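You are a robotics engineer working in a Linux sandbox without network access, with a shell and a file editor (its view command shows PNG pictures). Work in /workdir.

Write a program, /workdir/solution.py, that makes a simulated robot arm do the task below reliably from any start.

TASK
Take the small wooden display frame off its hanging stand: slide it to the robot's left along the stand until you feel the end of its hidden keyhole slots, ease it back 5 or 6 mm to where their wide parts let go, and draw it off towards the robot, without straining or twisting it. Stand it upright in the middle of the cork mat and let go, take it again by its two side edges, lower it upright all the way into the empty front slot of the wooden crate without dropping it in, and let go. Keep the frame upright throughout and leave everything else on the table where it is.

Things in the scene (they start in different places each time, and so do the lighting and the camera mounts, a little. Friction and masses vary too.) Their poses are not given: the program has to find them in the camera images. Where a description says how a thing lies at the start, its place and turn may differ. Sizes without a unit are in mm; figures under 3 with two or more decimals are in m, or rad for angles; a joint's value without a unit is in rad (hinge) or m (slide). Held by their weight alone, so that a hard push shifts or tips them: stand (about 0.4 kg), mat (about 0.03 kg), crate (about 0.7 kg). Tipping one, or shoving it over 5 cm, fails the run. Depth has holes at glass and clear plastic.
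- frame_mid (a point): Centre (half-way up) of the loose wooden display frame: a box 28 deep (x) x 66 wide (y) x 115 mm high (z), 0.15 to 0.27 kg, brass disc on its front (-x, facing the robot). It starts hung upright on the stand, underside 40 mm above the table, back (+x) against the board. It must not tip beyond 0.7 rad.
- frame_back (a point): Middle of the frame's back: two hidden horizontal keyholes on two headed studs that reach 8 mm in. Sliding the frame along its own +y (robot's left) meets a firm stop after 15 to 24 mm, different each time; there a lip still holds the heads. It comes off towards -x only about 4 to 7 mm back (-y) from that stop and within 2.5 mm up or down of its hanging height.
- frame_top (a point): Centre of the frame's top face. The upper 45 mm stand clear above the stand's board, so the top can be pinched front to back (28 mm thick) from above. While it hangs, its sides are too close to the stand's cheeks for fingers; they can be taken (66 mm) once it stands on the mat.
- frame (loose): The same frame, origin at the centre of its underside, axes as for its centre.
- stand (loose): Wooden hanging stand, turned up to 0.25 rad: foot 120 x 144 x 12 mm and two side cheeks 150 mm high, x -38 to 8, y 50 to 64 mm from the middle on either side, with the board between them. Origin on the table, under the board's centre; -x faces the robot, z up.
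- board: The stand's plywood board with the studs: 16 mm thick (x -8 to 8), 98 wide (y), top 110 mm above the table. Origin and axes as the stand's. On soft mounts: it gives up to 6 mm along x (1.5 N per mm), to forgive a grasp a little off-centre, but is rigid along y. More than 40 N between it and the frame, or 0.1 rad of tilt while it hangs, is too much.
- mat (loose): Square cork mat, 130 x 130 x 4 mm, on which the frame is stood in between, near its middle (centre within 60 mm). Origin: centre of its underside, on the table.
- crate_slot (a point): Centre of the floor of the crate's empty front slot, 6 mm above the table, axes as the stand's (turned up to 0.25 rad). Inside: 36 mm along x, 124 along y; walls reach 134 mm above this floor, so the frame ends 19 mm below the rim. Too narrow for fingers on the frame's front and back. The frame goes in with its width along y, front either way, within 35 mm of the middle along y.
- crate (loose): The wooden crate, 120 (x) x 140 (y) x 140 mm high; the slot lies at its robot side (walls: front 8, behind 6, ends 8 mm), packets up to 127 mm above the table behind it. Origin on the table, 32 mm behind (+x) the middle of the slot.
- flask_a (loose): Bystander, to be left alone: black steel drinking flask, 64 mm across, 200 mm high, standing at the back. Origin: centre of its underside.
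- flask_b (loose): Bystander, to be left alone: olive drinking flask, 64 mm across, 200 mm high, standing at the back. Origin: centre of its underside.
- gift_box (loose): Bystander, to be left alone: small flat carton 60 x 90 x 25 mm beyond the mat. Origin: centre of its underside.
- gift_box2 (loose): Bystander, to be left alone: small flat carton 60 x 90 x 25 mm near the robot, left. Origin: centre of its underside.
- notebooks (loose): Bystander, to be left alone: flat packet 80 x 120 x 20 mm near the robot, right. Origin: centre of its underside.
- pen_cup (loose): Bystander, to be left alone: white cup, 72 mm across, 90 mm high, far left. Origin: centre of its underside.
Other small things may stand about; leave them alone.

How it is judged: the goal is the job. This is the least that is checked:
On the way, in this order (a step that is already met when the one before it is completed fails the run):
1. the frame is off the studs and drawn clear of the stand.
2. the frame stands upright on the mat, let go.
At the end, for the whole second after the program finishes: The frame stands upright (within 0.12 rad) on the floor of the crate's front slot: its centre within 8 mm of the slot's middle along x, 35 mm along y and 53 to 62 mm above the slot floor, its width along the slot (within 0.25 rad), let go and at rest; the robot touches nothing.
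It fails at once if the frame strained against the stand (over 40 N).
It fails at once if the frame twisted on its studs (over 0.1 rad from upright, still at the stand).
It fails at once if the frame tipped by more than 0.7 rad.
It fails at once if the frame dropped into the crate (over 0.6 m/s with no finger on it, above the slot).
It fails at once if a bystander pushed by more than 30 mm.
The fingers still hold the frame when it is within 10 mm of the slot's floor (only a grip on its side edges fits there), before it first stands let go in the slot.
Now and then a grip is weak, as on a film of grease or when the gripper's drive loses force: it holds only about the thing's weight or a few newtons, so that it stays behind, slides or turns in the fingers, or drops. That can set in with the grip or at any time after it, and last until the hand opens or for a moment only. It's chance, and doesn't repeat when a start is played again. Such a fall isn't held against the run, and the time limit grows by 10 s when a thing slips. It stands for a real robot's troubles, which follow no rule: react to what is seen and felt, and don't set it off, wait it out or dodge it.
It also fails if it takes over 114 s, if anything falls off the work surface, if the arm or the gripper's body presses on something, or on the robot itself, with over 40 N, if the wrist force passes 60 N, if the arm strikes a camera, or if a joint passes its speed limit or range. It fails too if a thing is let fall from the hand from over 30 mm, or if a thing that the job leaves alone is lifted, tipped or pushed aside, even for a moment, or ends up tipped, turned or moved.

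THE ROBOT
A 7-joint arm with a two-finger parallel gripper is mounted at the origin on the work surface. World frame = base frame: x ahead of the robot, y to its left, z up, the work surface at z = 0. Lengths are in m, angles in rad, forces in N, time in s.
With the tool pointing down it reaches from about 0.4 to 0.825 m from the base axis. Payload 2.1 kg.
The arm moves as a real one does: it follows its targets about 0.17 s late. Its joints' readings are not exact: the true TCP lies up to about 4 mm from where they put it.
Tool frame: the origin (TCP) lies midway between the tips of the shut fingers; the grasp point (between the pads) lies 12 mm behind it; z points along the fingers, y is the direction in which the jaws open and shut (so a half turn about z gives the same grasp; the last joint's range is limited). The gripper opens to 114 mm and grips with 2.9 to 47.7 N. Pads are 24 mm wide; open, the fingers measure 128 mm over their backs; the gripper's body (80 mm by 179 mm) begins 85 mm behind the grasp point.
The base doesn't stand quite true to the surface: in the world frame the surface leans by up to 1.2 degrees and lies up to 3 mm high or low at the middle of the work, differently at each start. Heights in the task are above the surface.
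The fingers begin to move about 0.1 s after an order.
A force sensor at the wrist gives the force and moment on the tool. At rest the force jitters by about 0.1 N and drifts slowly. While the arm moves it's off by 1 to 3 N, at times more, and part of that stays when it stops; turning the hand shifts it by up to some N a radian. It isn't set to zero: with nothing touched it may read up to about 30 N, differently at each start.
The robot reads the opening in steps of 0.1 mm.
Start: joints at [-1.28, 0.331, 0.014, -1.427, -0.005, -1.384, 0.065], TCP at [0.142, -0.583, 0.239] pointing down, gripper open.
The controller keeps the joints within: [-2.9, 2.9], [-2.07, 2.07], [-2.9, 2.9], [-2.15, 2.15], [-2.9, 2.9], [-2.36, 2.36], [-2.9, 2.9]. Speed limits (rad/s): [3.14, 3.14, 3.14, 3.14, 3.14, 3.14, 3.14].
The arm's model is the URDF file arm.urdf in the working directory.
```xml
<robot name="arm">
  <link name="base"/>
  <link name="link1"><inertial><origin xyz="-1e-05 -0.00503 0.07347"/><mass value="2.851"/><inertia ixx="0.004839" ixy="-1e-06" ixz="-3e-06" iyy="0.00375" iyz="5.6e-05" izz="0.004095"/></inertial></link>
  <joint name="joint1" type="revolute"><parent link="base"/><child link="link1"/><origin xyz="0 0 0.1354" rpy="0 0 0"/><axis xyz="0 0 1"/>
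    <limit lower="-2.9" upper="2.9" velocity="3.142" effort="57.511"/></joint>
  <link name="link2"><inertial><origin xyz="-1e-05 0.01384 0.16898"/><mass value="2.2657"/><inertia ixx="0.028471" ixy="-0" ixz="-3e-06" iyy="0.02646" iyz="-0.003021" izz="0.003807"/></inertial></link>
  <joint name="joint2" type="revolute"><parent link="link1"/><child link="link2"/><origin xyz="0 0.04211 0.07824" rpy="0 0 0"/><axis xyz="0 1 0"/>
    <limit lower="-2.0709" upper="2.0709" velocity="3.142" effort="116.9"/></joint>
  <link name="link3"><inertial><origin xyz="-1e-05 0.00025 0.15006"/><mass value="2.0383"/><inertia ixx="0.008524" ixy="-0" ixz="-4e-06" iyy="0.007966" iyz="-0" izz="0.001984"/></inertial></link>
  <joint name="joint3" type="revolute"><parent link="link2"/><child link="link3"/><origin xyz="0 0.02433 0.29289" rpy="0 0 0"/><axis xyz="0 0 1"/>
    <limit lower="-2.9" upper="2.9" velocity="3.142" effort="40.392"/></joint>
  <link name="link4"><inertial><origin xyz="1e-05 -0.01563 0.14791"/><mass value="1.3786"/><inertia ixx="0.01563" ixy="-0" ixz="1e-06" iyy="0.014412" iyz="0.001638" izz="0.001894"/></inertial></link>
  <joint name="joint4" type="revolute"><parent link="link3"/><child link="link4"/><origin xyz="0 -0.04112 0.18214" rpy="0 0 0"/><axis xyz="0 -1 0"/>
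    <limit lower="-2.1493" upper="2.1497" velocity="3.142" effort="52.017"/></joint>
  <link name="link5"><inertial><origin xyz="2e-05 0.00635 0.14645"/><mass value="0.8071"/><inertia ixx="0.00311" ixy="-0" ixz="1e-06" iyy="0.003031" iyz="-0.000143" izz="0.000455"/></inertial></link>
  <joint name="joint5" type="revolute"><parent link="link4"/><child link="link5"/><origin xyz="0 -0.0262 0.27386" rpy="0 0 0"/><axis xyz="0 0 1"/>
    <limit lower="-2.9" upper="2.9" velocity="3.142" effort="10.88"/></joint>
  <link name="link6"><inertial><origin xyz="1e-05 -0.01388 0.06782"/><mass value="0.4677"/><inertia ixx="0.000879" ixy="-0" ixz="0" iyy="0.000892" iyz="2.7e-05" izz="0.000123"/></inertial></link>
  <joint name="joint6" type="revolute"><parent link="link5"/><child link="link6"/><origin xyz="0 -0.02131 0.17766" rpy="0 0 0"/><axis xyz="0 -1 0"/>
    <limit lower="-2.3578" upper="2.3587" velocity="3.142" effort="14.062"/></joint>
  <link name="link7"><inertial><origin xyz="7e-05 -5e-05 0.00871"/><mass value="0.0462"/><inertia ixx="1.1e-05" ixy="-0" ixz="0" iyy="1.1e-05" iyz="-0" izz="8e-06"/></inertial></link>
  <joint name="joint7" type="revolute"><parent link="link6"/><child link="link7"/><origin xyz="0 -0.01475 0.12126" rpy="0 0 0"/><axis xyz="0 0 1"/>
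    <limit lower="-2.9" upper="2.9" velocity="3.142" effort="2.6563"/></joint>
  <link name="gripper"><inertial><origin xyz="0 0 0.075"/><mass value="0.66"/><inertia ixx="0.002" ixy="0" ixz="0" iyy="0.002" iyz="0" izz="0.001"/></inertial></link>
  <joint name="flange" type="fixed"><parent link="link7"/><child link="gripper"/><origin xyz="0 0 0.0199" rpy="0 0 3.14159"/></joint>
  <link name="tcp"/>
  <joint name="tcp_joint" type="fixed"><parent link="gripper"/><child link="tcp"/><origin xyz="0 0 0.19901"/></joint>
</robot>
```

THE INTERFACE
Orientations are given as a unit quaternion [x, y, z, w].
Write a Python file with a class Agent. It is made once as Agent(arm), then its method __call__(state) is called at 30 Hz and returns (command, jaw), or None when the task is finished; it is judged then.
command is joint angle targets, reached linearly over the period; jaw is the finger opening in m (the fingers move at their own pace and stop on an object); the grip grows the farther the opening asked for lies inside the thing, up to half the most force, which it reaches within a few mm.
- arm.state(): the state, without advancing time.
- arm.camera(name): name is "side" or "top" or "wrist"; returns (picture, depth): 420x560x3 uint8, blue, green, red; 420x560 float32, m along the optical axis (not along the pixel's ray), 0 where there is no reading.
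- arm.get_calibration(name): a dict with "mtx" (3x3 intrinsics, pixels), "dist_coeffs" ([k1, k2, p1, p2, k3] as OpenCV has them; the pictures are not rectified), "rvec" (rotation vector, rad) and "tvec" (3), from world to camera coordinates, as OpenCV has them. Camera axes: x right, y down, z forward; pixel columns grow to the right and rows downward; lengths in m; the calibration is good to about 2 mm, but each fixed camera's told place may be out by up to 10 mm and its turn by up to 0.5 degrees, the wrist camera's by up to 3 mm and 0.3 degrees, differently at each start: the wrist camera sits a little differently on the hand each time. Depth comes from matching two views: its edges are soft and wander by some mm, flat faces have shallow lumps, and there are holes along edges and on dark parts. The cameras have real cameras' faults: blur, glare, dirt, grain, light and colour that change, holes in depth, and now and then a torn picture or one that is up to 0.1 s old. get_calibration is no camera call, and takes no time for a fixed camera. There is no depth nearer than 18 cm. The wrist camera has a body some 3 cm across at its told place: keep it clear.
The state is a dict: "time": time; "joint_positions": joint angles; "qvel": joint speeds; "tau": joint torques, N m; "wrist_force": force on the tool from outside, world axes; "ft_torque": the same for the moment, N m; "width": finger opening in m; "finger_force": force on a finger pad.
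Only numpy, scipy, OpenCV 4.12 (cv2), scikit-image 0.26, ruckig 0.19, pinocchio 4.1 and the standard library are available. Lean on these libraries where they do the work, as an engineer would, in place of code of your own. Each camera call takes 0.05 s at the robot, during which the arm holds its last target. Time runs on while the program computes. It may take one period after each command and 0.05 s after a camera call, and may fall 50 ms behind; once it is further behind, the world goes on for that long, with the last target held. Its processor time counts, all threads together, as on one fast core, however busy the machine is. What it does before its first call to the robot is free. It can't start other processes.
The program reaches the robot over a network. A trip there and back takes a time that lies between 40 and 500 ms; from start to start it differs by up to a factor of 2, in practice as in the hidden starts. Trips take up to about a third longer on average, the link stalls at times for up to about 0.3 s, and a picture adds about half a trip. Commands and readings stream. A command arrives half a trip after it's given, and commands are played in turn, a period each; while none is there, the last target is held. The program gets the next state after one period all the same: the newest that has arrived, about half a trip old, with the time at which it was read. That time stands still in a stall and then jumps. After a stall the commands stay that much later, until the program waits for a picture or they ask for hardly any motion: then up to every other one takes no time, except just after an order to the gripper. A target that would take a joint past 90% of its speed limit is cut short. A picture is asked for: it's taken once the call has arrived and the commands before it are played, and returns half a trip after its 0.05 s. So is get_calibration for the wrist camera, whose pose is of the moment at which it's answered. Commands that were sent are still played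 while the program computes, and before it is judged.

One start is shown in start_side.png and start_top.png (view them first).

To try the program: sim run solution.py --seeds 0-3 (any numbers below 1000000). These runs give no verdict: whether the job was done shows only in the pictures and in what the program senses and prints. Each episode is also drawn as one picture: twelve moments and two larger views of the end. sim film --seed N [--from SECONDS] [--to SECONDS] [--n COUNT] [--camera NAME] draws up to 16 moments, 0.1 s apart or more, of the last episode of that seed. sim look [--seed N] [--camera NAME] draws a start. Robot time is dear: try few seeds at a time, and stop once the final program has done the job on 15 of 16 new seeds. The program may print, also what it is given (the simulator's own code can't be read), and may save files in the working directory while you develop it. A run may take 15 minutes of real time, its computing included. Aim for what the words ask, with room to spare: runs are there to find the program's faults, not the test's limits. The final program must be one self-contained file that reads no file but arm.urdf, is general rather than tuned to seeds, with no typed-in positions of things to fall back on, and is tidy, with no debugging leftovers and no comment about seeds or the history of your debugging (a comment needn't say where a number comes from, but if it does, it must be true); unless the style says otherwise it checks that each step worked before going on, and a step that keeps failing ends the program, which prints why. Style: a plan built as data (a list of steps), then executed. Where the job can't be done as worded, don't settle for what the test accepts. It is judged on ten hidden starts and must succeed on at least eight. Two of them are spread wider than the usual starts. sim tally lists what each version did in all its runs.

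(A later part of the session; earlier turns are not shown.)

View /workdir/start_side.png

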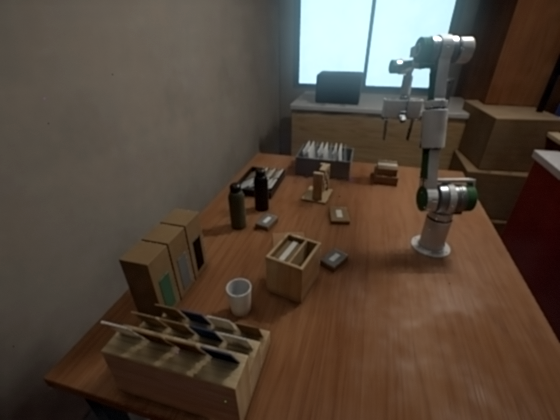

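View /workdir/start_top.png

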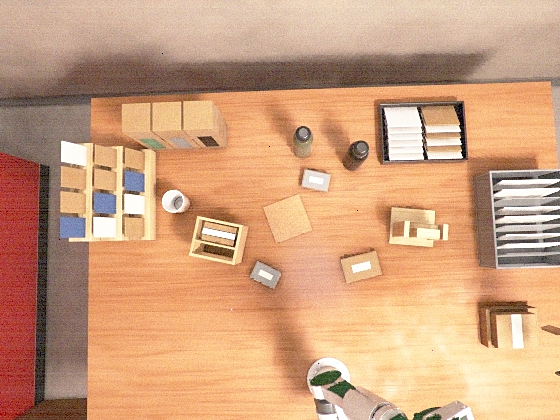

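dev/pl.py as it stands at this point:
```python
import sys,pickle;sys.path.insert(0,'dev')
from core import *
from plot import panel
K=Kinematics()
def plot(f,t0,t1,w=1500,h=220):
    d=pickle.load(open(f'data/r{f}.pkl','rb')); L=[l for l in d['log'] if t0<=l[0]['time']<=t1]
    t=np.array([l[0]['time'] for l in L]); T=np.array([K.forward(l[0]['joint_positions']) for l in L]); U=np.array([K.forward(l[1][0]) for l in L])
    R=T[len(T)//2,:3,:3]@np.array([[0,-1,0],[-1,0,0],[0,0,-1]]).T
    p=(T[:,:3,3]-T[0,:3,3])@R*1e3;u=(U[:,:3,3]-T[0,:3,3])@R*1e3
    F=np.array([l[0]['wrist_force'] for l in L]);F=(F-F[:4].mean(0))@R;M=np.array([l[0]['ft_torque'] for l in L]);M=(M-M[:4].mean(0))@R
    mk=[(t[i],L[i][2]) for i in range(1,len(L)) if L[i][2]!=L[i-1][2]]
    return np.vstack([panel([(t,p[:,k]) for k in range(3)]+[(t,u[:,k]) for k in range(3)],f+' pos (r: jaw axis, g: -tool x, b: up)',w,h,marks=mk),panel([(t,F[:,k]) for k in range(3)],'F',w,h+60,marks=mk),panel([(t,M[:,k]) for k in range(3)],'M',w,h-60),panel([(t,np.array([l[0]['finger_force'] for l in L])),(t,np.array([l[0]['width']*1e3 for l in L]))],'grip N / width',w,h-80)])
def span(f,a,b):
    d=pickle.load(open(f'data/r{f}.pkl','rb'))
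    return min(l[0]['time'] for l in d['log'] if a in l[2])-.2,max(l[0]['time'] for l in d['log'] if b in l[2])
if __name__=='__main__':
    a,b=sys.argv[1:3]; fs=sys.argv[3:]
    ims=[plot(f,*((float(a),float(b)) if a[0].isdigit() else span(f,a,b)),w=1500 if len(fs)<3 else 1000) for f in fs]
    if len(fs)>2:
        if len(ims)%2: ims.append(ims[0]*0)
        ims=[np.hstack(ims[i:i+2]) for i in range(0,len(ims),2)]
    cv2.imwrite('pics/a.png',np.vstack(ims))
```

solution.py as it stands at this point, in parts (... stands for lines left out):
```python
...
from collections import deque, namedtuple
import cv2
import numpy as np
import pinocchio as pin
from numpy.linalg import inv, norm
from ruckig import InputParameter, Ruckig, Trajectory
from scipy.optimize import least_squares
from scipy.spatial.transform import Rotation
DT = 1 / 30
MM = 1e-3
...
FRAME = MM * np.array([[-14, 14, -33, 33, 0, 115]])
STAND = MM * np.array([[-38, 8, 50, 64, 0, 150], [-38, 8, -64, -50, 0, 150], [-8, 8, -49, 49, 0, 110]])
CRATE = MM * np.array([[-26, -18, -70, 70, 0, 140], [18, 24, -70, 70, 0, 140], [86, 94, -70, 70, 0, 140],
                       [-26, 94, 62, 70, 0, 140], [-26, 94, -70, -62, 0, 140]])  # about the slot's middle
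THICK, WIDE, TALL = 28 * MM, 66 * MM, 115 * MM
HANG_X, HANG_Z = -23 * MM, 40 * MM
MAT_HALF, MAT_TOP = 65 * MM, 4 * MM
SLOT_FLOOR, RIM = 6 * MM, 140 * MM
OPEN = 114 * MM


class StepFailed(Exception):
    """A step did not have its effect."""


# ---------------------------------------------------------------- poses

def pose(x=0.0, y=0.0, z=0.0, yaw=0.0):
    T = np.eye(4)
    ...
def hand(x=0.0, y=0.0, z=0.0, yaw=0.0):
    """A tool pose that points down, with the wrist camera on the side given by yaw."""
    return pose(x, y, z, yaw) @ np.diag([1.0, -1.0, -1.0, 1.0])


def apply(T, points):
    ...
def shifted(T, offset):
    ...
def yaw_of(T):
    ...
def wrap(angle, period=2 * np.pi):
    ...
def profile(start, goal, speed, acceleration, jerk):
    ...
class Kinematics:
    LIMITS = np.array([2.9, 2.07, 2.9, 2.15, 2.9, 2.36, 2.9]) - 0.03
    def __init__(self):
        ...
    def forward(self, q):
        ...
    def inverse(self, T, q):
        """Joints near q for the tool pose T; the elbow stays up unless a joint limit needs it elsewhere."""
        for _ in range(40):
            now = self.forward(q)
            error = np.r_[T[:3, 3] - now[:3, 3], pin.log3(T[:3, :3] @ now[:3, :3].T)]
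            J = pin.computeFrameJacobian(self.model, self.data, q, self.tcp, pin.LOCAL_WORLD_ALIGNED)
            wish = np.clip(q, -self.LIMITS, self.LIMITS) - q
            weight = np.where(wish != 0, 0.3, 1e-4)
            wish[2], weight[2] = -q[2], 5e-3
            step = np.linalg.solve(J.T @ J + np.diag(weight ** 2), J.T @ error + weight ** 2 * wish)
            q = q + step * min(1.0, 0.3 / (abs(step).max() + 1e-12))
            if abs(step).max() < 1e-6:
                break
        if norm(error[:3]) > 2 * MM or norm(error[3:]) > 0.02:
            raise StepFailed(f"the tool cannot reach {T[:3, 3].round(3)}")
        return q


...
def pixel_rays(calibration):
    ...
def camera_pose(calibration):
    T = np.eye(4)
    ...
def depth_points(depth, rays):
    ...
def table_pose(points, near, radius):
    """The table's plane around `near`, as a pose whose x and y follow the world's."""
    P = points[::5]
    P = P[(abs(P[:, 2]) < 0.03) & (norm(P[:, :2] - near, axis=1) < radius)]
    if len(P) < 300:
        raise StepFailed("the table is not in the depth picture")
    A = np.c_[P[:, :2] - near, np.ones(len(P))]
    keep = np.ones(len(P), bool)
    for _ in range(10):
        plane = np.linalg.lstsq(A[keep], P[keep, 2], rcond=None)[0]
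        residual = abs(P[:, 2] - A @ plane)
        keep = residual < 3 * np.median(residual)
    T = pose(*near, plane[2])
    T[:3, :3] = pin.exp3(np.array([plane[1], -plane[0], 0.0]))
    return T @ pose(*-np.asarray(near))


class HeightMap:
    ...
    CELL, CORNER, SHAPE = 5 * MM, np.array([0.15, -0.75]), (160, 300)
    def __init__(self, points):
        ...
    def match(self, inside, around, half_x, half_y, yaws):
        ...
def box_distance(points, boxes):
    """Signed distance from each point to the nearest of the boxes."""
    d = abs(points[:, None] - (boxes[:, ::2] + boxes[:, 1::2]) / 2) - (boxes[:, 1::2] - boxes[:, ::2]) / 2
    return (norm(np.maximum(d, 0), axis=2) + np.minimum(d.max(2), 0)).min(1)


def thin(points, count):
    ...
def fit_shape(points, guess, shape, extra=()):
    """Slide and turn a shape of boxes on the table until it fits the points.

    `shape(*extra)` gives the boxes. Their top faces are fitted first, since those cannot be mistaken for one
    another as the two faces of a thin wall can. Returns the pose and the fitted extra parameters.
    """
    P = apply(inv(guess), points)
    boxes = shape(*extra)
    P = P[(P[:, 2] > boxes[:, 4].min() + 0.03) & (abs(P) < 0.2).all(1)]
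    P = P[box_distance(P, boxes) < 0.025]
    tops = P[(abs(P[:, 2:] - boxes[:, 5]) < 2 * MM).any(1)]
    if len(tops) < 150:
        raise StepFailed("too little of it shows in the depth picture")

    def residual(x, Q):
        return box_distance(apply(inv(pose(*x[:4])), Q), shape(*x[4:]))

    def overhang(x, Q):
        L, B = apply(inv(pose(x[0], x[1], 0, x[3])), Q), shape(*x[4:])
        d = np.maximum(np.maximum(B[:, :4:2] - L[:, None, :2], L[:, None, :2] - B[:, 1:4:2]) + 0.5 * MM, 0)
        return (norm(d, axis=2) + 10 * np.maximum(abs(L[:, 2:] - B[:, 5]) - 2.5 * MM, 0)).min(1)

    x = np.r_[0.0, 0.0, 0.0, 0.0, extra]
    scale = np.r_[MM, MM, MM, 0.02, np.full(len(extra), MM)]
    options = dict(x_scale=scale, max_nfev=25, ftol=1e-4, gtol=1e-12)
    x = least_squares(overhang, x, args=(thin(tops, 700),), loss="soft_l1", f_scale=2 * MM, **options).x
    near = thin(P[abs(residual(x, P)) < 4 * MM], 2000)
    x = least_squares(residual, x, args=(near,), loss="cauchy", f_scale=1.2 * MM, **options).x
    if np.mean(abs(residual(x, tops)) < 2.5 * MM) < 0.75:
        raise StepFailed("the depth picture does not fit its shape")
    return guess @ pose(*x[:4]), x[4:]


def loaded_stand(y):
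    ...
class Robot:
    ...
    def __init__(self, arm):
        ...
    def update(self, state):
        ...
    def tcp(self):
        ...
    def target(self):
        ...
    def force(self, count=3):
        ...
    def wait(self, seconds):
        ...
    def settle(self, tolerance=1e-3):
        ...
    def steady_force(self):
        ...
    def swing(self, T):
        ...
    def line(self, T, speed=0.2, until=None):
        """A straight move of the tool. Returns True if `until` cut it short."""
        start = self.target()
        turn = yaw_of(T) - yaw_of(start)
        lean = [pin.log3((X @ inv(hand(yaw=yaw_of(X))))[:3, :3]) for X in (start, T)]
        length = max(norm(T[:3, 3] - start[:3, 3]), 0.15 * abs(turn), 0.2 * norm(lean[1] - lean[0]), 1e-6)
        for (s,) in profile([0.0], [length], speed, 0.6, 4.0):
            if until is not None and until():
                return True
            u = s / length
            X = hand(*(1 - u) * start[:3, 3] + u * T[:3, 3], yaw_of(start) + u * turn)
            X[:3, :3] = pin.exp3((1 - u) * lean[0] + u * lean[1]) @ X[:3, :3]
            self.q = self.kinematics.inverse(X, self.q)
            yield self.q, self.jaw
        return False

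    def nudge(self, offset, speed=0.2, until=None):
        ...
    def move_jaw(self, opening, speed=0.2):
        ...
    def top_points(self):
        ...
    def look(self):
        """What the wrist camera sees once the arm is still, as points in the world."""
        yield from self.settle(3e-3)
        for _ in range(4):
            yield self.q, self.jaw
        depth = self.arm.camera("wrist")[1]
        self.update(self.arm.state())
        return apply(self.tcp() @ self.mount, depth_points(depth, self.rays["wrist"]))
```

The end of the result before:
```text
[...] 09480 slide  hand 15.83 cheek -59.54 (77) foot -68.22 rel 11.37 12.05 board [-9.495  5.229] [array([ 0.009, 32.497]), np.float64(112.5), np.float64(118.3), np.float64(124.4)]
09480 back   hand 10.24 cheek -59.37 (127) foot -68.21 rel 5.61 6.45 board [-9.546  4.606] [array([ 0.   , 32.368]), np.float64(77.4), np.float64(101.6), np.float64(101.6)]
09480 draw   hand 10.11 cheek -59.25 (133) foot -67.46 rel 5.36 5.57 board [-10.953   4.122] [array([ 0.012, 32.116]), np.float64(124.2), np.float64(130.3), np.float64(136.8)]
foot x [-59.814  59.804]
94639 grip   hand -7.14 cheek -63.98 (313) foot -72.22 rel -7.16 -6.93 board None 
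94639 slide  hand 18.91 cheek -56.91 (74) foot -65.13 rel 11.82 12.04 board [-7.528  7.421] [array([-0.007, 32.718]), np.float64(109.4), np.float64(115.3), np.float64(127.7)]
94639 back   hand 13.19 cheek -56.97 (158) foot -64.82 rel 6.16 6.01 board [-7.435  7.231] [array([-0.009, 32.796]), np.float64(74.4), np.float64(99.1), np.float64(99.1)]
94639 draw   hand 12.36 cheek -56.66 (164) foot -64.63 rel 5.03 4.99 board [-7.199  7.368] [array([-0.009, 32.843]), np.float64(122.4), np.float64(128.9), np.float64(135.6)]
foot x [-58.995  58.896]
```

```bash
cd /workdir; cat > solution.py <<'E'
"""Take the display frame off its keyhole stand, stand it on the mat, re-grip it and file it in the crate.

The top camera finds the stand and the crate roughly. Everything precise comes from the wrist camera's depth,
fitted with the things' known shapes, and from the wrist force. PLAN, at the end, lists the steps.
"""
from collections import Counter, deque, namedtuple

import cv2
import numpy as np
import pinocchio as pin
from numpy.linalg import inv, norm
from ruckig import InputParameter, Ruckig, Trajectory
from scipy.ndimage import distance_transform_edt
from scipy.optimize import least_squares
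from skimage.graph import MCP_Geometric

cv2.setNumThreads(1)

DT = 1 / 30
MM = 1e-3
QUARTER = np.pi / 2

# Shapes are rows of boxes (x0, x1, y0, y1, z0, z1). The crate's is about the middle of its slot.
FRAME = MM * np.array([[-14, 14, -33, 33, 0, 115]])
STAND = MM * np.array([[-38, 8, 50, 64, 0, 150], [-38, 8, -64, -50, 0, 150], [-8, 8, -49, 49, 0, 110]])
CRATE = MM * np.array([[-26, -18, -70, 70, 0, 140], [18, 24, -70, 70, 0, 140], [86, 94, -70, 70, 0, 140],
                       [-26, 94, 62, 70, 0, 140], [-26, 94, -70, -62, 0, 140]])
THICK, WIDE, TALL = 28 * MM, 66 * MM, 115 * MM
HANG_X, HANG_Z = -23 * MM, 40 * MM
CHEEK_OUTSIDE, FOOT_SIDE, BOARD_TOP = 64 * MM, 72 * MM, 110 * MM
MAT_HALF, MAT_TOP = 65 * MM, 4 * MM
SLOT_FLOOR, RIM = 6 * MM, 140 * MM
EASE_BACK = 5.5 * MM

OPEN = 114 * MM
GRIP_Z = TALL - 35 * MM  # height of the fingertips above the frame's underside
BODY_HALF = np.array([40 * MM, 90 * MM])
TRAVEL_Z = 0.27
WORK_CENTRE, WORK_RADIUS, NEAREST_REACH = np.array([0.55, 0.0]), 0.45, 0.385
ATTEMPTS = 3


class StepFailed(Exception):
    """A step did not have its effect."""


# ------------------------------------------------------------------ poses and motion

def pose(x=0.0, y=0.0, z=0.0, yaw=0.0):
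    T = np.eye(4)
    T[:3, :3] = pin.rpy.rpyToMatrix(0.0, 0.0, float(yaw))
    T[:3, 3] = x, y, z
    return T


def turned(rotation_vector):
    T = np.eye(4)
    T[:3, :3] = pin.exp3(np.asarray(rotation_vector, float))
    return T


def hand(x=0.0, y=0.0, z=0.0, yaw=0.0):
    """A tool pose that points down, with the wrist camera on the side given by yaw."""
    return pose(x, y, z, yaw) @ np.diag([1.0, -1.0, -1.0, 1.0])


def apply(T, points):
    return points @ T[:3, :3].T + T[:3, 3]


def yaw_of(T):
    return np.arctan2(T[1, 0], T[0, 0])


def wrap(angle, period):
    return (angle + period / 2) % period - period / 2


def mean_pose(poses, weights=None):
    twists = [pin.log6(inv(poses[0]) @ T).vector for T in poses]
    return poses[0] @ pin.exp6(np.average(twists, axis=0, weights=weights)).homogeneous


def progress(length, speed, acceleration, jerk):
    """The share of a jerk-limited move, from rest to rest, that is done after each period."""
    length = max(length, 1e-6)
    request, trajectory = InputParameter(1), Trajectory(1)
    request.current_position, request.target_position = [0.0], [length]
    request.max_velocity, request.max_acceleration, request.max_jerk = [speed], [acceleration], [jerk]
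    Ruckig(1).calculate(request, trajectory)
    times = np.arange(1, int(trajectory.duration / DT) + 2) * DT
    return [trajectory.at_time(min(t, trajectory.duration))[0][0] / length for t in times]


class Kinematics:
    LIMITS = np.array([2.9, 2.07, 2.9, 2.15, 2.9, 2.36, 2.9]) - 0.03

    def __init__(self):
        self.model = pin.buildModelFromUrdf("arm.urdf")
        self.data = self.model.createData()
        self.tcp = self.model.getFrameId("tcp")

    def forward(self, q):
        pin.framesForwardKinematics(self.model, self.data, np.asarray(q, float))
        return self.data.oMf[self.tcp].homogeneous.copy()

    def inverse(self, T, q):
        """Joints near q for the tool pose T; the elbow stays up unless a joint limit needs it elsewhere."""
        for _ in range(40):
            now = self.forward(q)
            error = np.r_[T[:3, 3] - now[:3, 3], pin.log3(T[:3, :3] @ now[:3, :3].T)]
            J = pin.computeFrameJacobian(self.model, self.data, q, self.tcp, pin.LOCAL_WORLD_ALIGNED)
            wish = np.clip(q, -self.LIMITS, self.LIMITS) - q
            weight = np.where(wish != 0, 0.3, 1e-4)
            wish[2], weight[2] = -q[2], 5e-3
            step = np.linalg.solve(J.T @ J + np.diag(weight ** 2), J.T @ error + weight ** 2 * wish)
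            q = q + step * min(1.0, 0.3 / (abs(step).max() + 1e-12))
            if abs(step).max() < 1e-6:
                break
        if norm(error[:3]) > 3 * MM or norm(error[3:]) > 0.02:
            raise StepFailed(f"the tool cannot reach {T[:3, 3].round(3)}")
        return q


# ------------------------------------------------------------------ seeing

def pixel_rays(calibration):
    v, u = np.mgrid[:420, :560]
    pixels = np.stack([u, v], -1).reshape(-1, 1, 2).astype(float)
    xy = cv2.undistortPointsIter(pixels, calibration["mtx"], calibration["dist_coeffs"], None, None,
                                 (cv2.TERM_CRITERIA_COUNT, 12, 0))
    return np.dstack([xy.reshape(420, 560, 2), np.ones((420, 560))])


def camera_pose(calibration):
    T = turned(np.ravel(calibration["rvec"]))
    T[:3, 3] = np.ravel(calibration["tvec"])
    return inv(T)


def depth_points(depth, rays):
    valid = depth > 0
    return rays[valid] * depth[valid, None]


def within(points, x=(-np.inf, np.inf), y=(-np.inf, np.inf), z=(-np.inf, np.inf)):
    """The points inside ranges given in mm."""
    low, high = MM * np.array([x, y, z]).T
    return points[((points > low) & (points < high)).all(1)]


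def thin(points, count):
    return points[np.linspace(0, len(points) - 1, min(count, len(points))).astype(int)]


def trimmed_fit(A, b):
    """Linear least squares that drops outliers."""
    keep = np.ones(len(b), bool)
    for _ in range(10):
        x = np.linalg.lstsq(A[keep], b[keep], rcond=None)[0]
        residual = abs(b - A @ x)
        keep = residual <= 3 * np.median(residual)
    return x


def table_pose(points, near, radius=0.25):
    """The table's plane around `near`, as a pose whose x and y follow the world's."""
    P = points[::5]
    P = P[(abs(P[:, 2]) < 0.03) & (norm(P[:, :2] - near, axis=1) < radius)]
    if len(P) < 300:
        raise StepFailed("the table is not in the depth picture")
    slope_x, slope_y, height = trimmed_fit(np.c_[P[:, :2] - near, np.ones(len(P))], P[:, 2])
    return pose(*near, height) @ turned([slope_y, -slope_x, 0.0]) @ pose(*-near)


def laid_on_table(points, T):
    return table_pose(points, T[:2, 3]) @ pose(*T[:2, 3], 0, yaw_of(T))


class HeightMap:
    """Heights above the table on a grid over the arm's reach; NaN where nothing was seen."""
    CELL, CORNER, SHAPE = 5 * MM, np.array([0.15, -0.75]), (160, 300)
    XY = CORNER + (np.moveaxis(np.indices(SHAPE), 0, -1) + 0.5) * CELL

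    def __init__(self, points, near, radius):
        points = apply(inv(table_pose(points, near, radius)), points)
        cells = self.cells(points[:, :2])
        inside = ((cells >= 0) & (cells < self.SHAPE)).all(1) & (points[:, 2] < TRAVEL_Z - 0.02)
        index, z = np.ravel_multi_index(cells[inside].T, self.SHAPE), points[inside, 2]
        size = np.prod(self.SHAPE)
        count = np.bincount(index, minlength=size)
        top = np.full(size, -1.0)
        np.maximum.at(top, index, z)
        self.top = np.where(count > 0, top, np.nan).reshape(self.SHAPE)
        self.mean = (np.bincount(index, z, size) / np.where(count > 0, count, np.nan)).reshape(self.SHAPE)

    @classmethod
    def cells(cls, xy):
        return np.floor((xy - cls.CORNER) / cls.CELL).astype(int)

    def above(self, height):
        """Where something stands higher than `height`, without stray cells."""
        mask = (self.top > height).astype("f4")
        return (mask > 0) & (cv2.boxFilter(mask, -1, (3, 3), normalize=False) > 3.5)

    @classmethod
    def match(cls, inside, around, half_x, half_y, yaws):
        """Score and pose of the rectangle with the best mean of `inside` within it plus `around` about it."""
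        gx, gy = np.mgrid[-26:27, -26:27] * cls.CELL
        best = (-np.inf, None)
        for yaw in yaws:
            c, s = np.cos(yaw), np.sin(yaw)
            d = np.maximum(abs(c * gx + s * gy) - half_x, abs(c * gy - s * gx) - half_y)
            score = sum(cv2.filter2D(layer.astype("f4"), -1, (mask / mask.sum()).astype("f4"),
                                     borderType=cv2.BORDER_CONSTANT)
                        for layer, mask in ((inside, d < 0), (around, (d > 6 * MM) & (d < 26 * MM))))
            cell = np.unravel_index(score.argmax(), cls.SHAPE)
            if score[cell] > best[0]:
                best = (score[cell], pose(*cls.XY[cell], 0, yaw))
        return best


def box_distance(points, boxes):
    """Signed distance from each point to the nearest of the boxes."""
    d = abs(points[:, None] - (boxes[:, ::2] + boxes[:, 1::2]) / 2) - (boxes[:, 1::2] - boxes[:, ::2]) / 2
    return (norm(np.maximum(d, 0), axis=2) + np.minimum(d.max(2), 0)).min(1)


def refine(residual, x, scale, spreads):
    """Iteratively reweighted least squares; what the residuals leave open stays where it is."""
    for spread in spreads:
        weight = 1 / np.hypot(1, residual(x) / spread) / MM
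        x = x + scale * least_squares(lambda u: np.r_[weight * residual(x + scale * u), u], 0 * x, max_nfev=6).x
    return x


def fit_shape(points, guess, shape, extra=()):
    """Slide and turn a shape on the table until it fits the points; returns its pose and `extra`, fitted too.

    `shape(*extra)` gives the boxes. Their top faces are fitted first, since those cannot be mistaken for one
    another as the two faces of a thin wall can.
    """
    P, boxes = apply(inv(guess), points), shape(*extra)
    P = within(P, (-130, 130), (-110, 110), (30, 170))
    P = P[box_distance(P, boxes) < 0.03]
    tops = thin(P[(abs(P[:, 2:] - boxes[:, 5]) < 2.5 * MM).any(1)], 900)
    if len(tops) < 150:
        raise StepFailed("too little of it shows in the depth picture")

    def distance(x, Q):
        return box_distance(apply(inv(pose(*x[:4])), Q), shape(*x[4:]))

    def overhang(x):
        xy, B = apply(inv(pose(*x[:4])), tops)[:, None, :2], shape(*x[4:])
        d = np.maximum(np.maximum(B[:, 0:4:2] - xy, xy - B[:, 1:4:2]) + 0.5 * MM, 0)
        return np.where(tops[:, 2:] < B[:, 5] + 2.5 * MM, norm(d, axis=2), 1.0).min(1)

    scale = np.r_[0.01, 0.01, 0.01, 0.2, np.full(len(extra), 0.01)]
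    x = refine(overhang, np.r_[np.zeros(4), extra], scale, MM * np.array([20, 5, 2]))
    near = thin(P[abs(distance(x, P)) < 4 * MM], 1500)
    x = refine(lambda x: distance(x, near), x, scale, MM * np.array([2, 1.2, 1.2]))
    if np.mean(abs(distance(x, tops)) < 2.5 * MM) < 0.85:
        raise StepFailed("the depth picture does not fit its shape")
    return guess @ pose(*x[:4]), x[4:]


def loaded_stand(y):
    return np.vstack([STAND, FRAME + np.repeat([HANG_X, y, HANG_Z], 2)])


def mount_correction(sightings):
    """The small move of the camera on the hand that makes sightings (hand pose, thing's pose) of a thing agree."""
    probes = np.array([[0, 0, 0.14], [0, 0, 0.0]])

    def correction(x):
        return pose(x[0], x[1]) @ turned([x[2], x[3], 0.0])

    def disagreement(x):
        seen = np.array([apply(H @ correction(x) @ inv(H) @ T, probes) for H, T in sightings])
        return np.r_[(seen - seen.mean(0)).ravel(), x * [0.05, 0.05, 0.01, 0.01]] / MM

    return correction(least_squares(disagreement, np.zeros(4)).x)


def route(blocked, start, goal):
    """Corner points of a way for the frame from start to goal around the blocked cells, or None."""
    room = distance_transform_edt(~blocked) * HeightMap.CELL
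    ends = [tuple(HeightMap.cells(p)) for p in (start, goal)]
    needed = min(0.06, *(room[end] for end in ends)) - HeightMap.CELL
    free = (room >= max(needed, 0.04)) & (norm(HeightMap.XY, axis=2) > NEAREST_REACH)
    search = MCP_Geometric(np.where(free, 1 + 20 * np.maximum(0.08 - room, 0), -1))
    if not np.isfinite(search.find_costs(ends[:1], ends[1:])[0][ends[1]]):
        return None
    path = HeightMap.XY[tuple(np.array(search.traceback(ends[1])).T)]
    corners, here = [], 0
    while here < len(path) - 1:
        here = next(i for i in range(len(path) - 1, here, -1) if i == here + 1
                    or free[tuple(HeightMap.cells(np.linspace(path[here], path[i], 100)).T)].all())
        corners.append(path[here])
    return corners[:-1] + [goal]


# ------------------------------------------------------------------ the robot

class Robot:
    """The arm's skills, as generators that yield one command per period."""

    def __init__(self, arm):
        self.arm, self.kinematics = arm, Kinematics()
        self.readings = deque(maxlen=30)
        self.update(arm.state())
        self.q, self.jaw = np.array(self.state["joint_positions"], float), OPEN
        self.held = None  # the opening at which the fingers hold the frame
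        top, wrist = arm.get_calibration("top"), arm.get_calibration("wrist")
        self.top_pose, self.top_rays = camera_pose(top), pixel_rays(top)
        self.mount, self.wrist_rays = inv(self.tcp()) @ camera_pose(wrist), pixel_rays(wrist)

    def update(self, state):
        self.state = state
        if not self.readings or state["time"] > self.readings[-1]["time"]:
            self.readings.append(state)

    def recent(self, key, count):
        return np.array([state[key] for state in list(self.readings)[-count:]])

    def tcp(self):
        return self.kinematics.forward(self.state["joint_positions"])

    def target(self):
        return self.kinematics.forward(self.q)

    def force(self, count=3):
        return self.recent("wrist_force", count).mean(0)

    def tick(self):
        """One period at the present targets, keeping watch on the grip."""
        yield self.q, self.jaw
        if self.held is not None:
            if (abs(self.recent("width", 2) - self.held) > 3 * MM).all():
                raise StepFailed("the frame slipped from the fingers")
            if (self.recent("finger_force", 4) < 8).all():
                raise StepFailed("the grip went weak")

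    def wait(self, seconds, until=lambda: False):
        end = self.state["time"] + seconds
        while not until():
            if self.state["time"] >= end:
                return False
            yield from self.tick()
        return True

    def settle(self, tolerance=1e-3):
        yield from self.wait(1.8, lambda: abs(self.recent("joint_positions", 3) - self.q).max() < tolerance)

    def steady_force(self):
        yield from self.settle()
        yield from self.wait(0.15)
        return self.force(6)

    def swing(self, T):
        """A move in joint space, for the empty hand above the things."""
        start, seed = self.q, self.q.copy()
        seed[0] = np.arctan2(T[1, 3], T[0, 3])
        seed[6] = np.clip(seed[0] - yaw_of(T), -2.8, 2.8)
        way = self.kinematics.inverse(T, seed) - start
        for share in progress(np.max(abs(way) / [1.2, 1.0, 1.2, 1.2, 1.5, 1.5, 2.3]), 1.0, 2.5, 15.0):
            self.q = start + share * way
            yield from self.tick()

    def line(self, T, speed=0.2, until=lambda: False):
        """A straight move of the tool. Returns True if `until` cut it short."""
        start = self.target()
        turn = yaw_of(T) - yaw_of(start)
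        lean = [pin.log3((X @ inv(hand(yaw=yaw_of(X))))[:3, :3]) for X in (start, T)]
        length = max(norm(T[:3, 3] - start[:3, 3]), 0.15 * abs(turn), 0.2 * norm(lean[1] - lean[0]))
        for u in progress(length, speed, 0.6, 4.0):
            if until():
                return True
            X = (pose(*(1 - u) * start[:3, 3] + u * T[:3, 3]) @ turned((1 - u) * lean[0] + u * lean[1])
                 @ hand(yaw=yaw_of(start) + u * turn))
            self.q = self.kinematics.inverse(X, self.q)
            yield from self.tick()
        return False

    def nudge(self, offset, speed=0.2, until=lambda: False):
        return (yield from self.line(pose(*offset) @ self.target(), speed, until))

    def rise(self, height):
        if self.target()[2, 3] < height:
            yield from self.nudge([0, 0, height - self.target()[2, 3]], 0.3)

    def set_jaw(self, opening, speed=0.3):
        for self.jaw in np.linspace(self.jaw, opening, int(abs(opening - self.jaw) / speed / DT) + 2)[1:]:
            yield from self.tick()

    def grip(self, size):
        yield from self.set_jaw(size + 6 * MM)
        yield from self.set_jaw(size - 10 * MM, 0.04)
        firm = yield from self.wait(1.5, lambda: (self.recent("finger_force", 5) > 12).all())
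        if not firm or abs(self.state["width"] - size) > 3 * MM:
            raise StepFailed(f"no firm grip: {self.state['width'] / MM:.1f} mm, {self.state['finger_force']:.1f} N")
        self.held = self.state["width"]

    def release(self, opening):
        self.held = None
        yield from self.set_jaw(opening, 0.1)
        if not (yield from self.wait(2.0, lambda: self.state["width"] > opening - 4 * MM)):
            raise StepFailed("the fingers do not open")

    def top_points(self):
        return apply(self.top_pose, depth_points(self.arm.camera("top")[1], self.top_rays))

    def look(self):
        """What the wrist camera sees once the arm is still, as points in the world."""
        yield from self.settle(4e-3)
        depth = self.arm.camera("wrist")[1]
        self.update(self.arm.state())
        return apply(self.tcp() @ self.mount, depth_points(depth, self.wrist_rays))

    def sight(self, guess, shape, extra=()):
        """Fit a shape near `guess`, with fresh pictures if one is spoilt."""
        for remaining in (2, 1, 0):
            points = yield from self.look()
            try:
                return fit_shape(points, laid_on_table(points, guess), shape, extra)
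            except StepFailed:
                if not remaining:
                    raise


# ------------------------------------------------------------------ the job

class Job:
    """What is known of the scene, and the steps. Each raises StepFailed unless it had its effect."""

    def __init__(self, robot):
        self.robot = robot
        self.maps = []
        self.stand = self.crate = self.mat = self.frame = None
        self.crate_view = None
        self.in_hand = None  # the frame's pose in the tool's
        self.unloaded = None
        self.at_stop = None

    # -------- finding things

    def find_stand_and_crate(self):
        heights = HeightMap(self.robot.top_points(), WORK_CENTRE, WORK_RADIUS)
        level, crowded = (heights.top > 0.115) & (heights.top < 0.17), -2.0 * (heights.top > 0.06)
        yaws = np.linspace(-0.45, 0.45, 13)
        stand_score, stand = heights.match(level, crowded, 20 * MM, CHEEK_OUTSIDE, yaws)
        crate_score, crate = heights.match(level, crowded, 60 * MM, 70 * MM, yaws)
        print('DBG scores', stand_score, crate_score)
        if min(stand_score, crate_score) < 0.25:
            raise StepFailed("the top camera does not show both")
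        self.stand, self.crate, self.maps = stand @ pose(18 * MM), crate @ pose(-34 * MM), [heights]
        yield from self.robot.rise(TRAVEL_Z + 0.02)

    def measure_crate(self):
        robot = self.robot
        yield from robot.swing(self.crate @ hand(0, 0, TRAVEL_Z))
        yield from robot.line(self.crate @ hand(0, 0, RIM + 0.08))
        self.crate, _ = yield from robot.sight(self.crate, lambda: CRATE)
        self.crate_view = robot.tcp()

    def find_mat(self):
        robot = self.robot
        yield from robot.rise(TRAVEL_Z)
        ends = np.array([self.stand[:2, 3], self.crate[:2, 3]])
        spot = np.array([max(ends[:, 0].min() - 0.05, NEAREST_REACH), ends[:, 1].mean()])
        for offset in ([0, 0], [0.12, 0], [0, 0.15], [0, -0.15]):
            yield from robot.swing(hand(*spot + offset, TRAVEL_Z + 0.05))
            points = yield from robot.look()
            heights = HeightMap(points, spot + offset + [0.1, 0], 0.3)
            self.maps.append(heights)
            cork, bare = abs(heights.mean - MAT_TOP) < 2.2 * MM, heights.mean < MAT_TOP - 2.2 * MM
            other = np.isfinite(heights.mean) & ~cork
            score, mat = heights.match(1.0 * cork - other, 1.0 * bare - cork, MAT_HALF, MAT_HALF,
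                                       np.linspace(0, QUARTER, 12, endpoint=False))
            print('DBG mat', score, mat[:2, 3])
            if score > 1.2:
                self.mat = laid_on_table(points, pose(*mat[:2, 3]))
                return
        raise StepFailed("no mat in sight")

    def measure_stand(self):
        """Three views with the hand turned, which also tell where the camera truly sits on the hand."""
        robot, sightings, offsets = self.robot, [], [-9 * MM]
        yield from robot.swing(self.stand @ hand(HANG_X, 0, TRAVEL_Z, QUARTER))
        for yaw in (QUARTER, 0.0, -QUARTER):
            yield from robot.swing(self.stand @ hand(HANG_X, 0, 0.2, yaw))
            self.stand, (y,) = yield from robot.sight(self.stand, loaded_stand, offsets[-1:])
            sightings.append((robot.tcp(), self.stand))
            offsets.append(y)
        correction = mount_correction(sightings)
        robot.mount = correction @ robot.mount
        self.crate = self.crate_view @ correction @ inv(self.crate_view) @ self.crate
        self.stand = mean_pose([H @ correction @ inv(H) @ T for H, T in sightings], [1, 2, 1])
        self.frame = self.stand @ pose(HANG_X, (offsets[1] + offsets[3]) / 2, HANG_Z)
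        print('DBG mount', correction[:3, 3] * 1e3, pin.log3(correction[:3, :3]), 'stand', self.stand[:3, 3], yaw_of(self.stand), np.array(offsets) * 1e3)

    def obstacles(self, height):
        return np.any([heights.above(height) for heights in self.maps], axis=0)

    # -------- holding the frame

    def take(self, yaw, size, gap):
        """Come down over the standing or hanging frame and grip it."""
        robot = self.robot
        yield from robot.set_jaw(size + 2 * gap)
        yield from robot.line(self.frame @ hand(0, 0, TALL + 12 * MM, yaw))
        yield from robot.wait(1.5, lambda: abs(robot.state["width"] - robot.jaw) < 4 * MM)
        yield from robot.settle(5e-3)
        free = robot.force(5)
        if (yield from robot.line(self.frame @ hand(0, 0, GRIP_Z, yaw), 0.06, lambda: norm(robot.force() - free) > 6)):
            raise StepFailed("the fingers met something on the way down")
        self.unloaded = yield from robot.steady_force()
        self.in_hand = inv(robot.target()) @ self.frame
        yield from robot.grip(size)

    def check_in_hand(self, points):
        """Update the frame's pose in the hand from the face that it turns to the wrist camera."""
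        half = (THICK + WIDE - self.robot.held) / 2
        P = within(apply(inv(self.robot.tcp()), points), y=(-10, 10))
        face = within(P, x=(half / MM - 25, half / MM + 25), z=(-5, 55))
        if len(face) < 80:
            raise StepFailed("the frame is not seen in the hand")
        slope, offset = trimmed_fit(np.c_[face[:, 2], np.ones(len(face))], face[:, 0])
        sunk = len(within(P, x=(3 - half / MM, half / MM - 8), z=(-30, 30))) > 150
        print('DBG in hand', round(slope, 3), round((offset - half) / MM, 1), len(face), sunk)
        shift, side = offset - half / np.cos(np.arctan(slope)), np.round(yaw_of(self.in_hand) / QUARTER) * QUARTER
        self.in_hand = pose(shift) @ turned([0, np.arctan(slope), 0]) @ hand(0, 0, GRIP_Z, side)
        if sunk or abs(slope) > 0.08 or abs(shift) > 8 * MM:
            raise StepFailed("the frame has moved in the fingers")

    def carry(self, frame_pose, speed=0.2, until=lambda: False):
        return (yield from self.robot.line(frame_pose @ inv(self.in_hand), speed, until))

    def lower(self, floor, stages):
        """Lower the frame onto `floor` by (height, speed) stages until it is felt to bear; returns its height."""
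        robot = self.robot
        hanging = yield from robot.steady_force()

        def bearing():
            return robot.force()[2] - hanging[2] > 3.5

        for height, speed in stages:
            if (yield from self.carry(floor @ pose(z=height), speed, bearing)):
                break
        else:
            if not (yield from robot.wait(1.0, bearing)):
                raise StepFailed("the frame met nothing to stand on")
        touched = (inv(floor) @ robot.tcp() @ self.in_hand)[2, 3]
        yield from self.carry(floor @ pose(z=touched), 0.05)
        print('DBG touched', touched * 1e3)
        return touched

    # -------- off the stand

    def pinch_top(self):
        yield from self.take(-QUARTER, THICK, 14 * MM)

    def place_along_stand(self):
        """How far left of the stand's middle the frame is, from the sides that both turn to the camera."""
        places = []
        for _ in range(4):
            P = apply(inv(self.stand), (yield from self.robot.look()))
            y = (inv(self.stand) @ self.robot.tcp() @ self.in_hand)[1, 3] / MM
            side = within(P, (-33, -13), (y - 48, y - 25), (70, 120))[:, 1] + WIDE / 2
            cheek = within(P, (-35, 5), (-76, -42), (20, 100))[:, 1] + CHEEK_OUTSIDE
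            foot = within(P, (-35, 50), (-84, -50), (3, 9))[:, 1] + FOOT_SIDE
            stand = [np.median(face) for face in (cheek, foot) if len(face) > 25]
            if len(side) > 80 and stand:
                places.append(np.median(side) - np.mean(stand))
                print('DBG place', places[-1] * 1e3, np.array(stand) * 1e3, np.median(side) * 1e3 - y)
                self.stand = self.stand @ pose(y=np.mean(stand))
                return places[-1]
        raise StepFailed("the frame's place on the stand cannot be seen")

    def slide_to_stop(self):
        robot, left, up = self.robot, self.stand[:3, 1], self.stand[:3, 2]
        start = robot.tcp()[:3, 3]

        def stopped():
            load = robot.force(5) - self.unloaded
            rubbing = 0.4 * max(load @ up, 0.0)
            return (robot.tcp()[:3, 3] - start) @ left > 13 * MM and -load @ left > 1.1 + rubbing

        yield from robot.nudge(0.8 * MM * up, 0.01)
        yield from robot.wait(1.0, lambda: (robot.force() - self.unloaded) @ up < -1.2)
        yield from robot.nudge(12 * MM * left, 0.008)
        if not ((yield from robot.nudge(17 * MM * left, 0.004, stopped)) or (yield from robot.wait(1.0, stopped))):
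            raise StepFailed("no stop was felt")
        print('DBG stop felt', (robot.tcp()[:3, 3] - start) @ left * 1e3)
        self.at_stop = yield from self.place_along_stand()

    def ease_back(self):
        robot, left = self.robot, self.stand[:3, 1]
        remaining = EASE_BACK
        for _ in range(3):
            yield from robot.nudge(-remaining * left, 0.006)
            yield from robot.settle(6e-4)
            remaining = (yield from self.place_along_stand()) - (self.at_stop - EASE_BACK)
            if abs(remaining) < 1.0 * MM:
                return
        raise StepFailed("the frame does not follow the fingers back")

    def draw_off(self):
        robot, back = self.robot, self.stand[:3, 0]

        def caught():
            return (robot.force(5) - self.unloaded) @ back > 1.5

        if (yield from robot.nudge(-12 * MM * back, 0.008, caught)) or (yield from robot.wait(0.4, caught)):
            raise StepFailed("the studs still hold the frame")
        yield from robot.nudge(-62 * MM * back, 0.08, caught)
        points = yield from robot.look()
        self.check_in_hand(points)
        board = within(apply(inv(self.stand), points), (-60, 30), (-35, 35), (107, 113))
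        print('DBG board', len(board), np.median(board[:, 0]) * 1e3, robot.force(6) - self.unloaded)

    # -------- on the mat

    def spot_on_mat(self):
        """The pose nearest the mat's middle at which the gripper's body clears tall things in both grips."""
        tall = HeightMap.XY[self.obstacles(0.165)] - self.mat[:2, 3]
        tall = np.r_[tall[norm(tall, axis=1) < 0.2], [[1.0, 1.0]]]

        def cost(spot):
            x, y, yaw = spot
            local = abs((tall - [x, y]) @ pose(yaw=yaw)[:2, :2])
            room = min(norm(np.maximum(local - half, 0), axis=1).min() for half in (BODY_HALF, BODY_HALF[::-1]))
            return 10 * max(0.025 - room, 0) + np.hypot(x, y) + 0.005 * abs(yaw - usual)

        usual = (yaw_of(self.stand) + yaw_of(self.crate)) / 2
        shifts = np.linspace(-0.024, 0.024, 5)
        x, y, yaw = min(((x, y, usual + turn) for x in shifts for y in shifts for turn in np.linspace(-0.8, 0.8, 9)),
                        key=cost)
        print('DBG spot', x, y, yaw, cost((x, y, yaw)))
        return self.mat @ pose(x, y, MAT_TOP, yaw)

    def carry_to_mat(self):
        self.frame = self.spot_on_mat()
        start = self.robot.target() @ self.in_hand
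        height = HANG_Z - MAT_TOP
        corners = route(self.obstacles(HANG_Z - 6 * MM), start[:2, 3], self.frame[:2, 3])
        print('DBG route', start[:2, 3], corners)
        if corners is None:
            height, corners = 0.22, [start[:2, 3], self.frame[:2, 3]]
        for xy in corners:
            yield from self.carry(self.frame @ pose(*(inv(self.frame) @ [*xy, self.frame[2, 3], 1])[:2], height))
        self.check_in_hand((yield from self.robot.look()))

    def stand_on_mat(self):
        yield from self.carry(self.frame @ pose(z=30 * MM))
        touched = yield from self.lower(self.frame, [(4 * MM, 0.025), (-5 * MM, 0.005)])
        yield from self.robot.release(THICK + 30 * MM)
        yield from self.robot.rise(self.frame[2, 3] + TALL + 0.04)

    def measure_frame(self):
        robot = self.robot
        robot.jaw = OPEN
        yield from robot.swing(self.frame @ hand(-20 * MM, 0, TALL + 0.045))
        base = np.repeat([0, 0, MAT_TOP], 2)
        poses = []
        for _ in range(2):
            T, _ = yield from robot.sight(self.frame, lambda: FRAME + base)
            poses.append(T @ pose(z=MAT_TOP))
        print('DBG frame', [((inv(self.frame) @ T)[:3, 3] * 1e3, yaw_of(inv(self.frame) @ T)) for T in poses])
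        self.frame = mean_pose(poses)

    def grip_sides(self):
        yield from self.take(0.0, WIDE, 12 * MM)

    # -------- into the crate

    def carry_to_crate(self):
        robot = self.robot
        yield from self.carry(self.frame @ pose(z=20 * MM), 0.06)
        self.check_in_hand((yield from robot.look()))
        yield from self.carry(self.frame @ pose(z=RIM + 25 * MM))
        yield from self.carry(self.crate @ pose(z=RIM + 25 * MM), 0.25)
        self.check_in_hand((yield from robot.look()))

    def lower_into_slot(self):
        floor = self.crate @ pose(z=SLOT_FLOOR)
        depth = RIM - SLOT_FLOOR
        yield from self.carry(floor @ pose(z=depth + 12 * MM), 0.06)
        touched = yield from self.lower(floor, [(depth - 10 * MM, 0.02), (25 * MM, 0.07), (4 * MM, 0.025), (-5 * MM, 0.005)])
        if touched > 20 * MM:
            raise StepFailed(f"the frame is stuck {touched / MM:.0f} mm above the slot's floor")

    def let_go(self):
        robot = self.robot
        yield from robot.release(WIDE + 18 * MM)
        yield from robot.line(self.crate @ hand(0, 0, RIM + 0.02), 0.12)
        robot.jaw = OPEN
        yield from robot.line(self.crate @ hand(-20 * MM, 0, RIM + 0.06))
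        P = apply(inv(self.crate), (yield from robot.look()))
        top = within(P, (-14, 14), (-55, 55), (117, 125))
        print('DBG end', len(top), np.percentile(top * 1e3, [2, 50, 98], axis=0).T)
        if len(top) < 150:
            raise StepFailed("the frame is not seen standing in the slot")


Step = namedtuple("Step", "name action")

PLAN = [
    Step("find the stand and the crate", Job.find_stand_and_crate),
    Step("measure the crate", Job.measure_crate),
    Step("find the mat", Job.find_mat),
    Step("measure the stand", Job.measure_stand),
    Step("pinch the frame's top", Job.pinch_top),
    Step("slide it to the stop", Job.slide_to_stop),
    Step("ease it back", Job.ease_back),
    Step("draw it off", Job.draw_off),
    Step("carry it to the mat", Job.carry_to_mat),
    Step("stand it on the mat", Job.stand_on_mat),
    Step("measure the standing frame", Job.measure_frame),
    Step("grip its side edges", Job.grip_sides),
    Step("carry it to the crate", Job.carry_to_crate),
    Step("lower it into the slot", Job.lower_into_slot),
    Step("let go", Job.let_go),
]


class Agent:
    def __init__(self, arm):
        self.robot = Robot(arm)
        self.job = Job(self.robot)
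        self.step = ""
        self.commands = self.execute()

    def __call__(self, state):
        self.robot.update(state)
        return next(self.commands, None)

    def execute(self):
        for step in PLAN:
            self.step = step.name
            try:
                yield from step.action(self.job)
            except StepFailed as reason:
                print(f"{self.robot.state['time']:.1f} s: could not {step.name}: {reason}")
                self.robot.held = None
                yield from self.robot.wait(2.0)
                yield from self.robot.look()
                return
        print("Done: the frame stands in the crate's slot.")
E
sed -i '1a import numpy as _np; _np.set_printoptions(precision=3,suppress=True,linewidth=200,legacy="1.25")' dev/logwrap.py
sed -i 's/^from core import \*/sys.path.insert(0,".")\nfrom solution import */' dev/pl.py
cat > dev/go.sh <<'E'
#!/bin/bash
cd /workdir; cat solution.py dev/logwrap.py $2 > dev/try.py; sim run dev/try.py --seeds $1 | grep -v "drawn, picture"
E
chmod +x dev/go.sh; mkdir -p old; mv data/r*.pkl old/; dev/go.sh 4-7
```

```text
seed 4: ran (63.96 s, 0.92 s of it while the program computed)
  peaks (forces smoothed over 0.04 s; joint_speed as a share of its limit): {'wrist_N': 12.27, 'joint_speed': 0.71}
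  printed:
    DBG scores 0.7676371 0.6267263
    DBG mat 1.8427169 [ 0.488 -0.012]
    DBG mount [-0.722 -0.178  0.   ] [-0.001  0.002  0.   ] stand [0.615 0.363 0.   ] -0.20291384399329343 [-9.    -5.502 -5.885 -5.372]
    DBG stop felt 18.28047858027745
    DBG place 11.635789573557847 [5.251 4.844] 0.48413490765357636
    DBG place 6.3580766433345985 [-0.148 -0.535] 0.8064473946872308
    DBG in hand 0.002 -0.8 620 False
    DBG board 2045 -0.6409167302516838 [-0.185 -0.021 -2.41 ]
    DBG spot 0.0 0.0 -0.18033902067332816 0.0
    DBG route [0.523 0.394] [array([0.493, 0.268]), array([ 0.488, -0.012])]
    DBG in hand 0.002 -0.9 624 False
    DBG touched -0.7560043564729113
    DBG frame [(array([ 0.283,  0.928, -1.171]), 0.009503899491999212), (array([ 0.693,  0.134, -0.953]), 0.015429219518775851)]
    DBG in hand -0.001 0.5 661 False
    DBG in hand -0.015 0.7 710 False
    DBG touched 6.354511637335983
    DBG end 2028 [[-12.95   -0.408  13.569]
     [-31.274  -2.288  30.346]
     [118.99  121.143 122.698]]
    Done: the frame stands in the crate's slot.
    LOG data/r11419.pkl t 62.1083
seed 5: ran (71.19 s, 0.88 s of it while the program computed)
  peaks (forces smoothed over 0.04 s; joint_speed as a share of its limit): {'wrist_N': 9.95, 'joint_speed': 0.73}
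  printed:
    DBG scores 0.6604147 0.6341511
    DBG mat 1.9589212 [0.573 0.022]
    DBG mount [-2.123 -0.586  0.   ] [ 0.001 -0.     0.   ] stand [ 0.56  -0.28  -0.008] -0.10340332996283354 [-9.    -7.575 -8.56  -7.581]
    DBG stop felt 15.646974440677607
    DBG place 12.299263016129297 [1.755 1.785] 0.5869217585201998
    DBG place 3.8825775370233684 [0.485 0.187] 0.7656959650425459
    DBG place 7.884943395981309 [-0.124  0.017] 0.6458979721646365
    DBG place 6.575333768236352 [-0.099  0.18 ] 0.6012599531944591
    DBG in hand -0.01 -0.4 551 False
    DBG board 2061 -0.3277031790482887 [-0.135  0.065 -2.626]
    DBG spot 0.0 0.0 -0.16458634429461028 0.0
    DBG route [ 0.465 -0.262] [array([ 0.498, -0.062]), array([0.573, 0.022])]
    DBG in hand -0.009 -0.3 552 False
    DBG touched 0.8262167640046697
    DBG frame [(array([ 0.777, -0.643,  0.317]), 0.004683669674087608), (array([ 1.159, -0.149,  0.449]), 0.004945959730217377)]
    DBG in hand -0.001 0.3 672 False
    DBG in hand 0.009 0.3 699 False
    DBG touched 0.0017971440338937494
    DBG end 2187 [[-12.881   0.269  13.355]
     [-30.802  -0.493  30.41 ]
     [119.237 121.168 122.719]]
    Done: the frame stands in the crate's slot.
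    LOG data/r24444.pkl t 69.2917
seed 6: ran (62.38 s, 0.85 s of it while the program computed)
  peaks (forces smoothed over 0.04 s; joint_speed as a share of its limit): {'wrist_N': 9.33, 'joint_speed': 0.71}
  printed:
    DBG scores 0.62622166 0.63364583
    DBG mat 1.7950946 [ 0.642 -0.057]
    DBG mount [-0.47  -0.053  0.   ] [-0.003  0.002  0.   ] stand [0.515 0.34  0.007] -0.0634164626018881 [ -9.    -13.807 -14.416 -13.106]
    DBG stop felt 21.126933105291243
    DBG place 12.028583124385566 [1.558 1.202] 1.7961066802487036
    DBG place 5.682079604743651 [0.077 0.198] 1.7121829987833541
    DBG in hand -0.018 -1.3 593 False
    DBG board 1993 -0.7549496393059463 [-0.097 -0.183 -2.674]
    DBG spot 0.0 0.0 -0.07012960142726826 0.0
    DBG route [0.419 0.355] [array([0.407, 0.177]), array([ 0.643, -0.057])]
    DBG in hand -0.013 -1.5 608 False
    DBG touched 0.7936538127508996
    DBG frame [(array([ 0.359, -1.032, -0.068]), 0.006573000312327719), (array([ 0.587, -1.124,  0.122]), 0.007918810751622804)]
    DBG in hand -0.015 0.7 665 False
    DBG in hand -0.003 0.8 679 False
    DBG touched -0.16321948919588436
    DBG end 2139 [[-13.116   0.346  13.592]
     [-31.416  -0.675  29.713]
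     [119.21  121.237 122.694]]
    Done: the frame stands in the crate's slot.
    LOG data/r24546.pkl t 60.6417
seed 7: ran (25.17 s, 0.8 s of it while the program computed)
  peaks (forces smoothed over 0.04 s; joint_speed as a share of its limit): {'wrist_N': 2.11, 'joint_speed': 0.73}
  printed:
    DBG scores 0.68428624 0.6202568
    DBG mat 1.9348803 [ 0.583 -0.037]
    DBG mount [0.176 0.828 0.   ] [0.002 0.004 0.   ] stand [ 0.459 -0.256 -0.004] -0.13436319109693004 [ -9.    -10.437 -11.401 -11.226]
    21.2 s: could not slide it to the stop: the grip went weak
    LOG data/r61631.pkl t 23.2583
4 run
```

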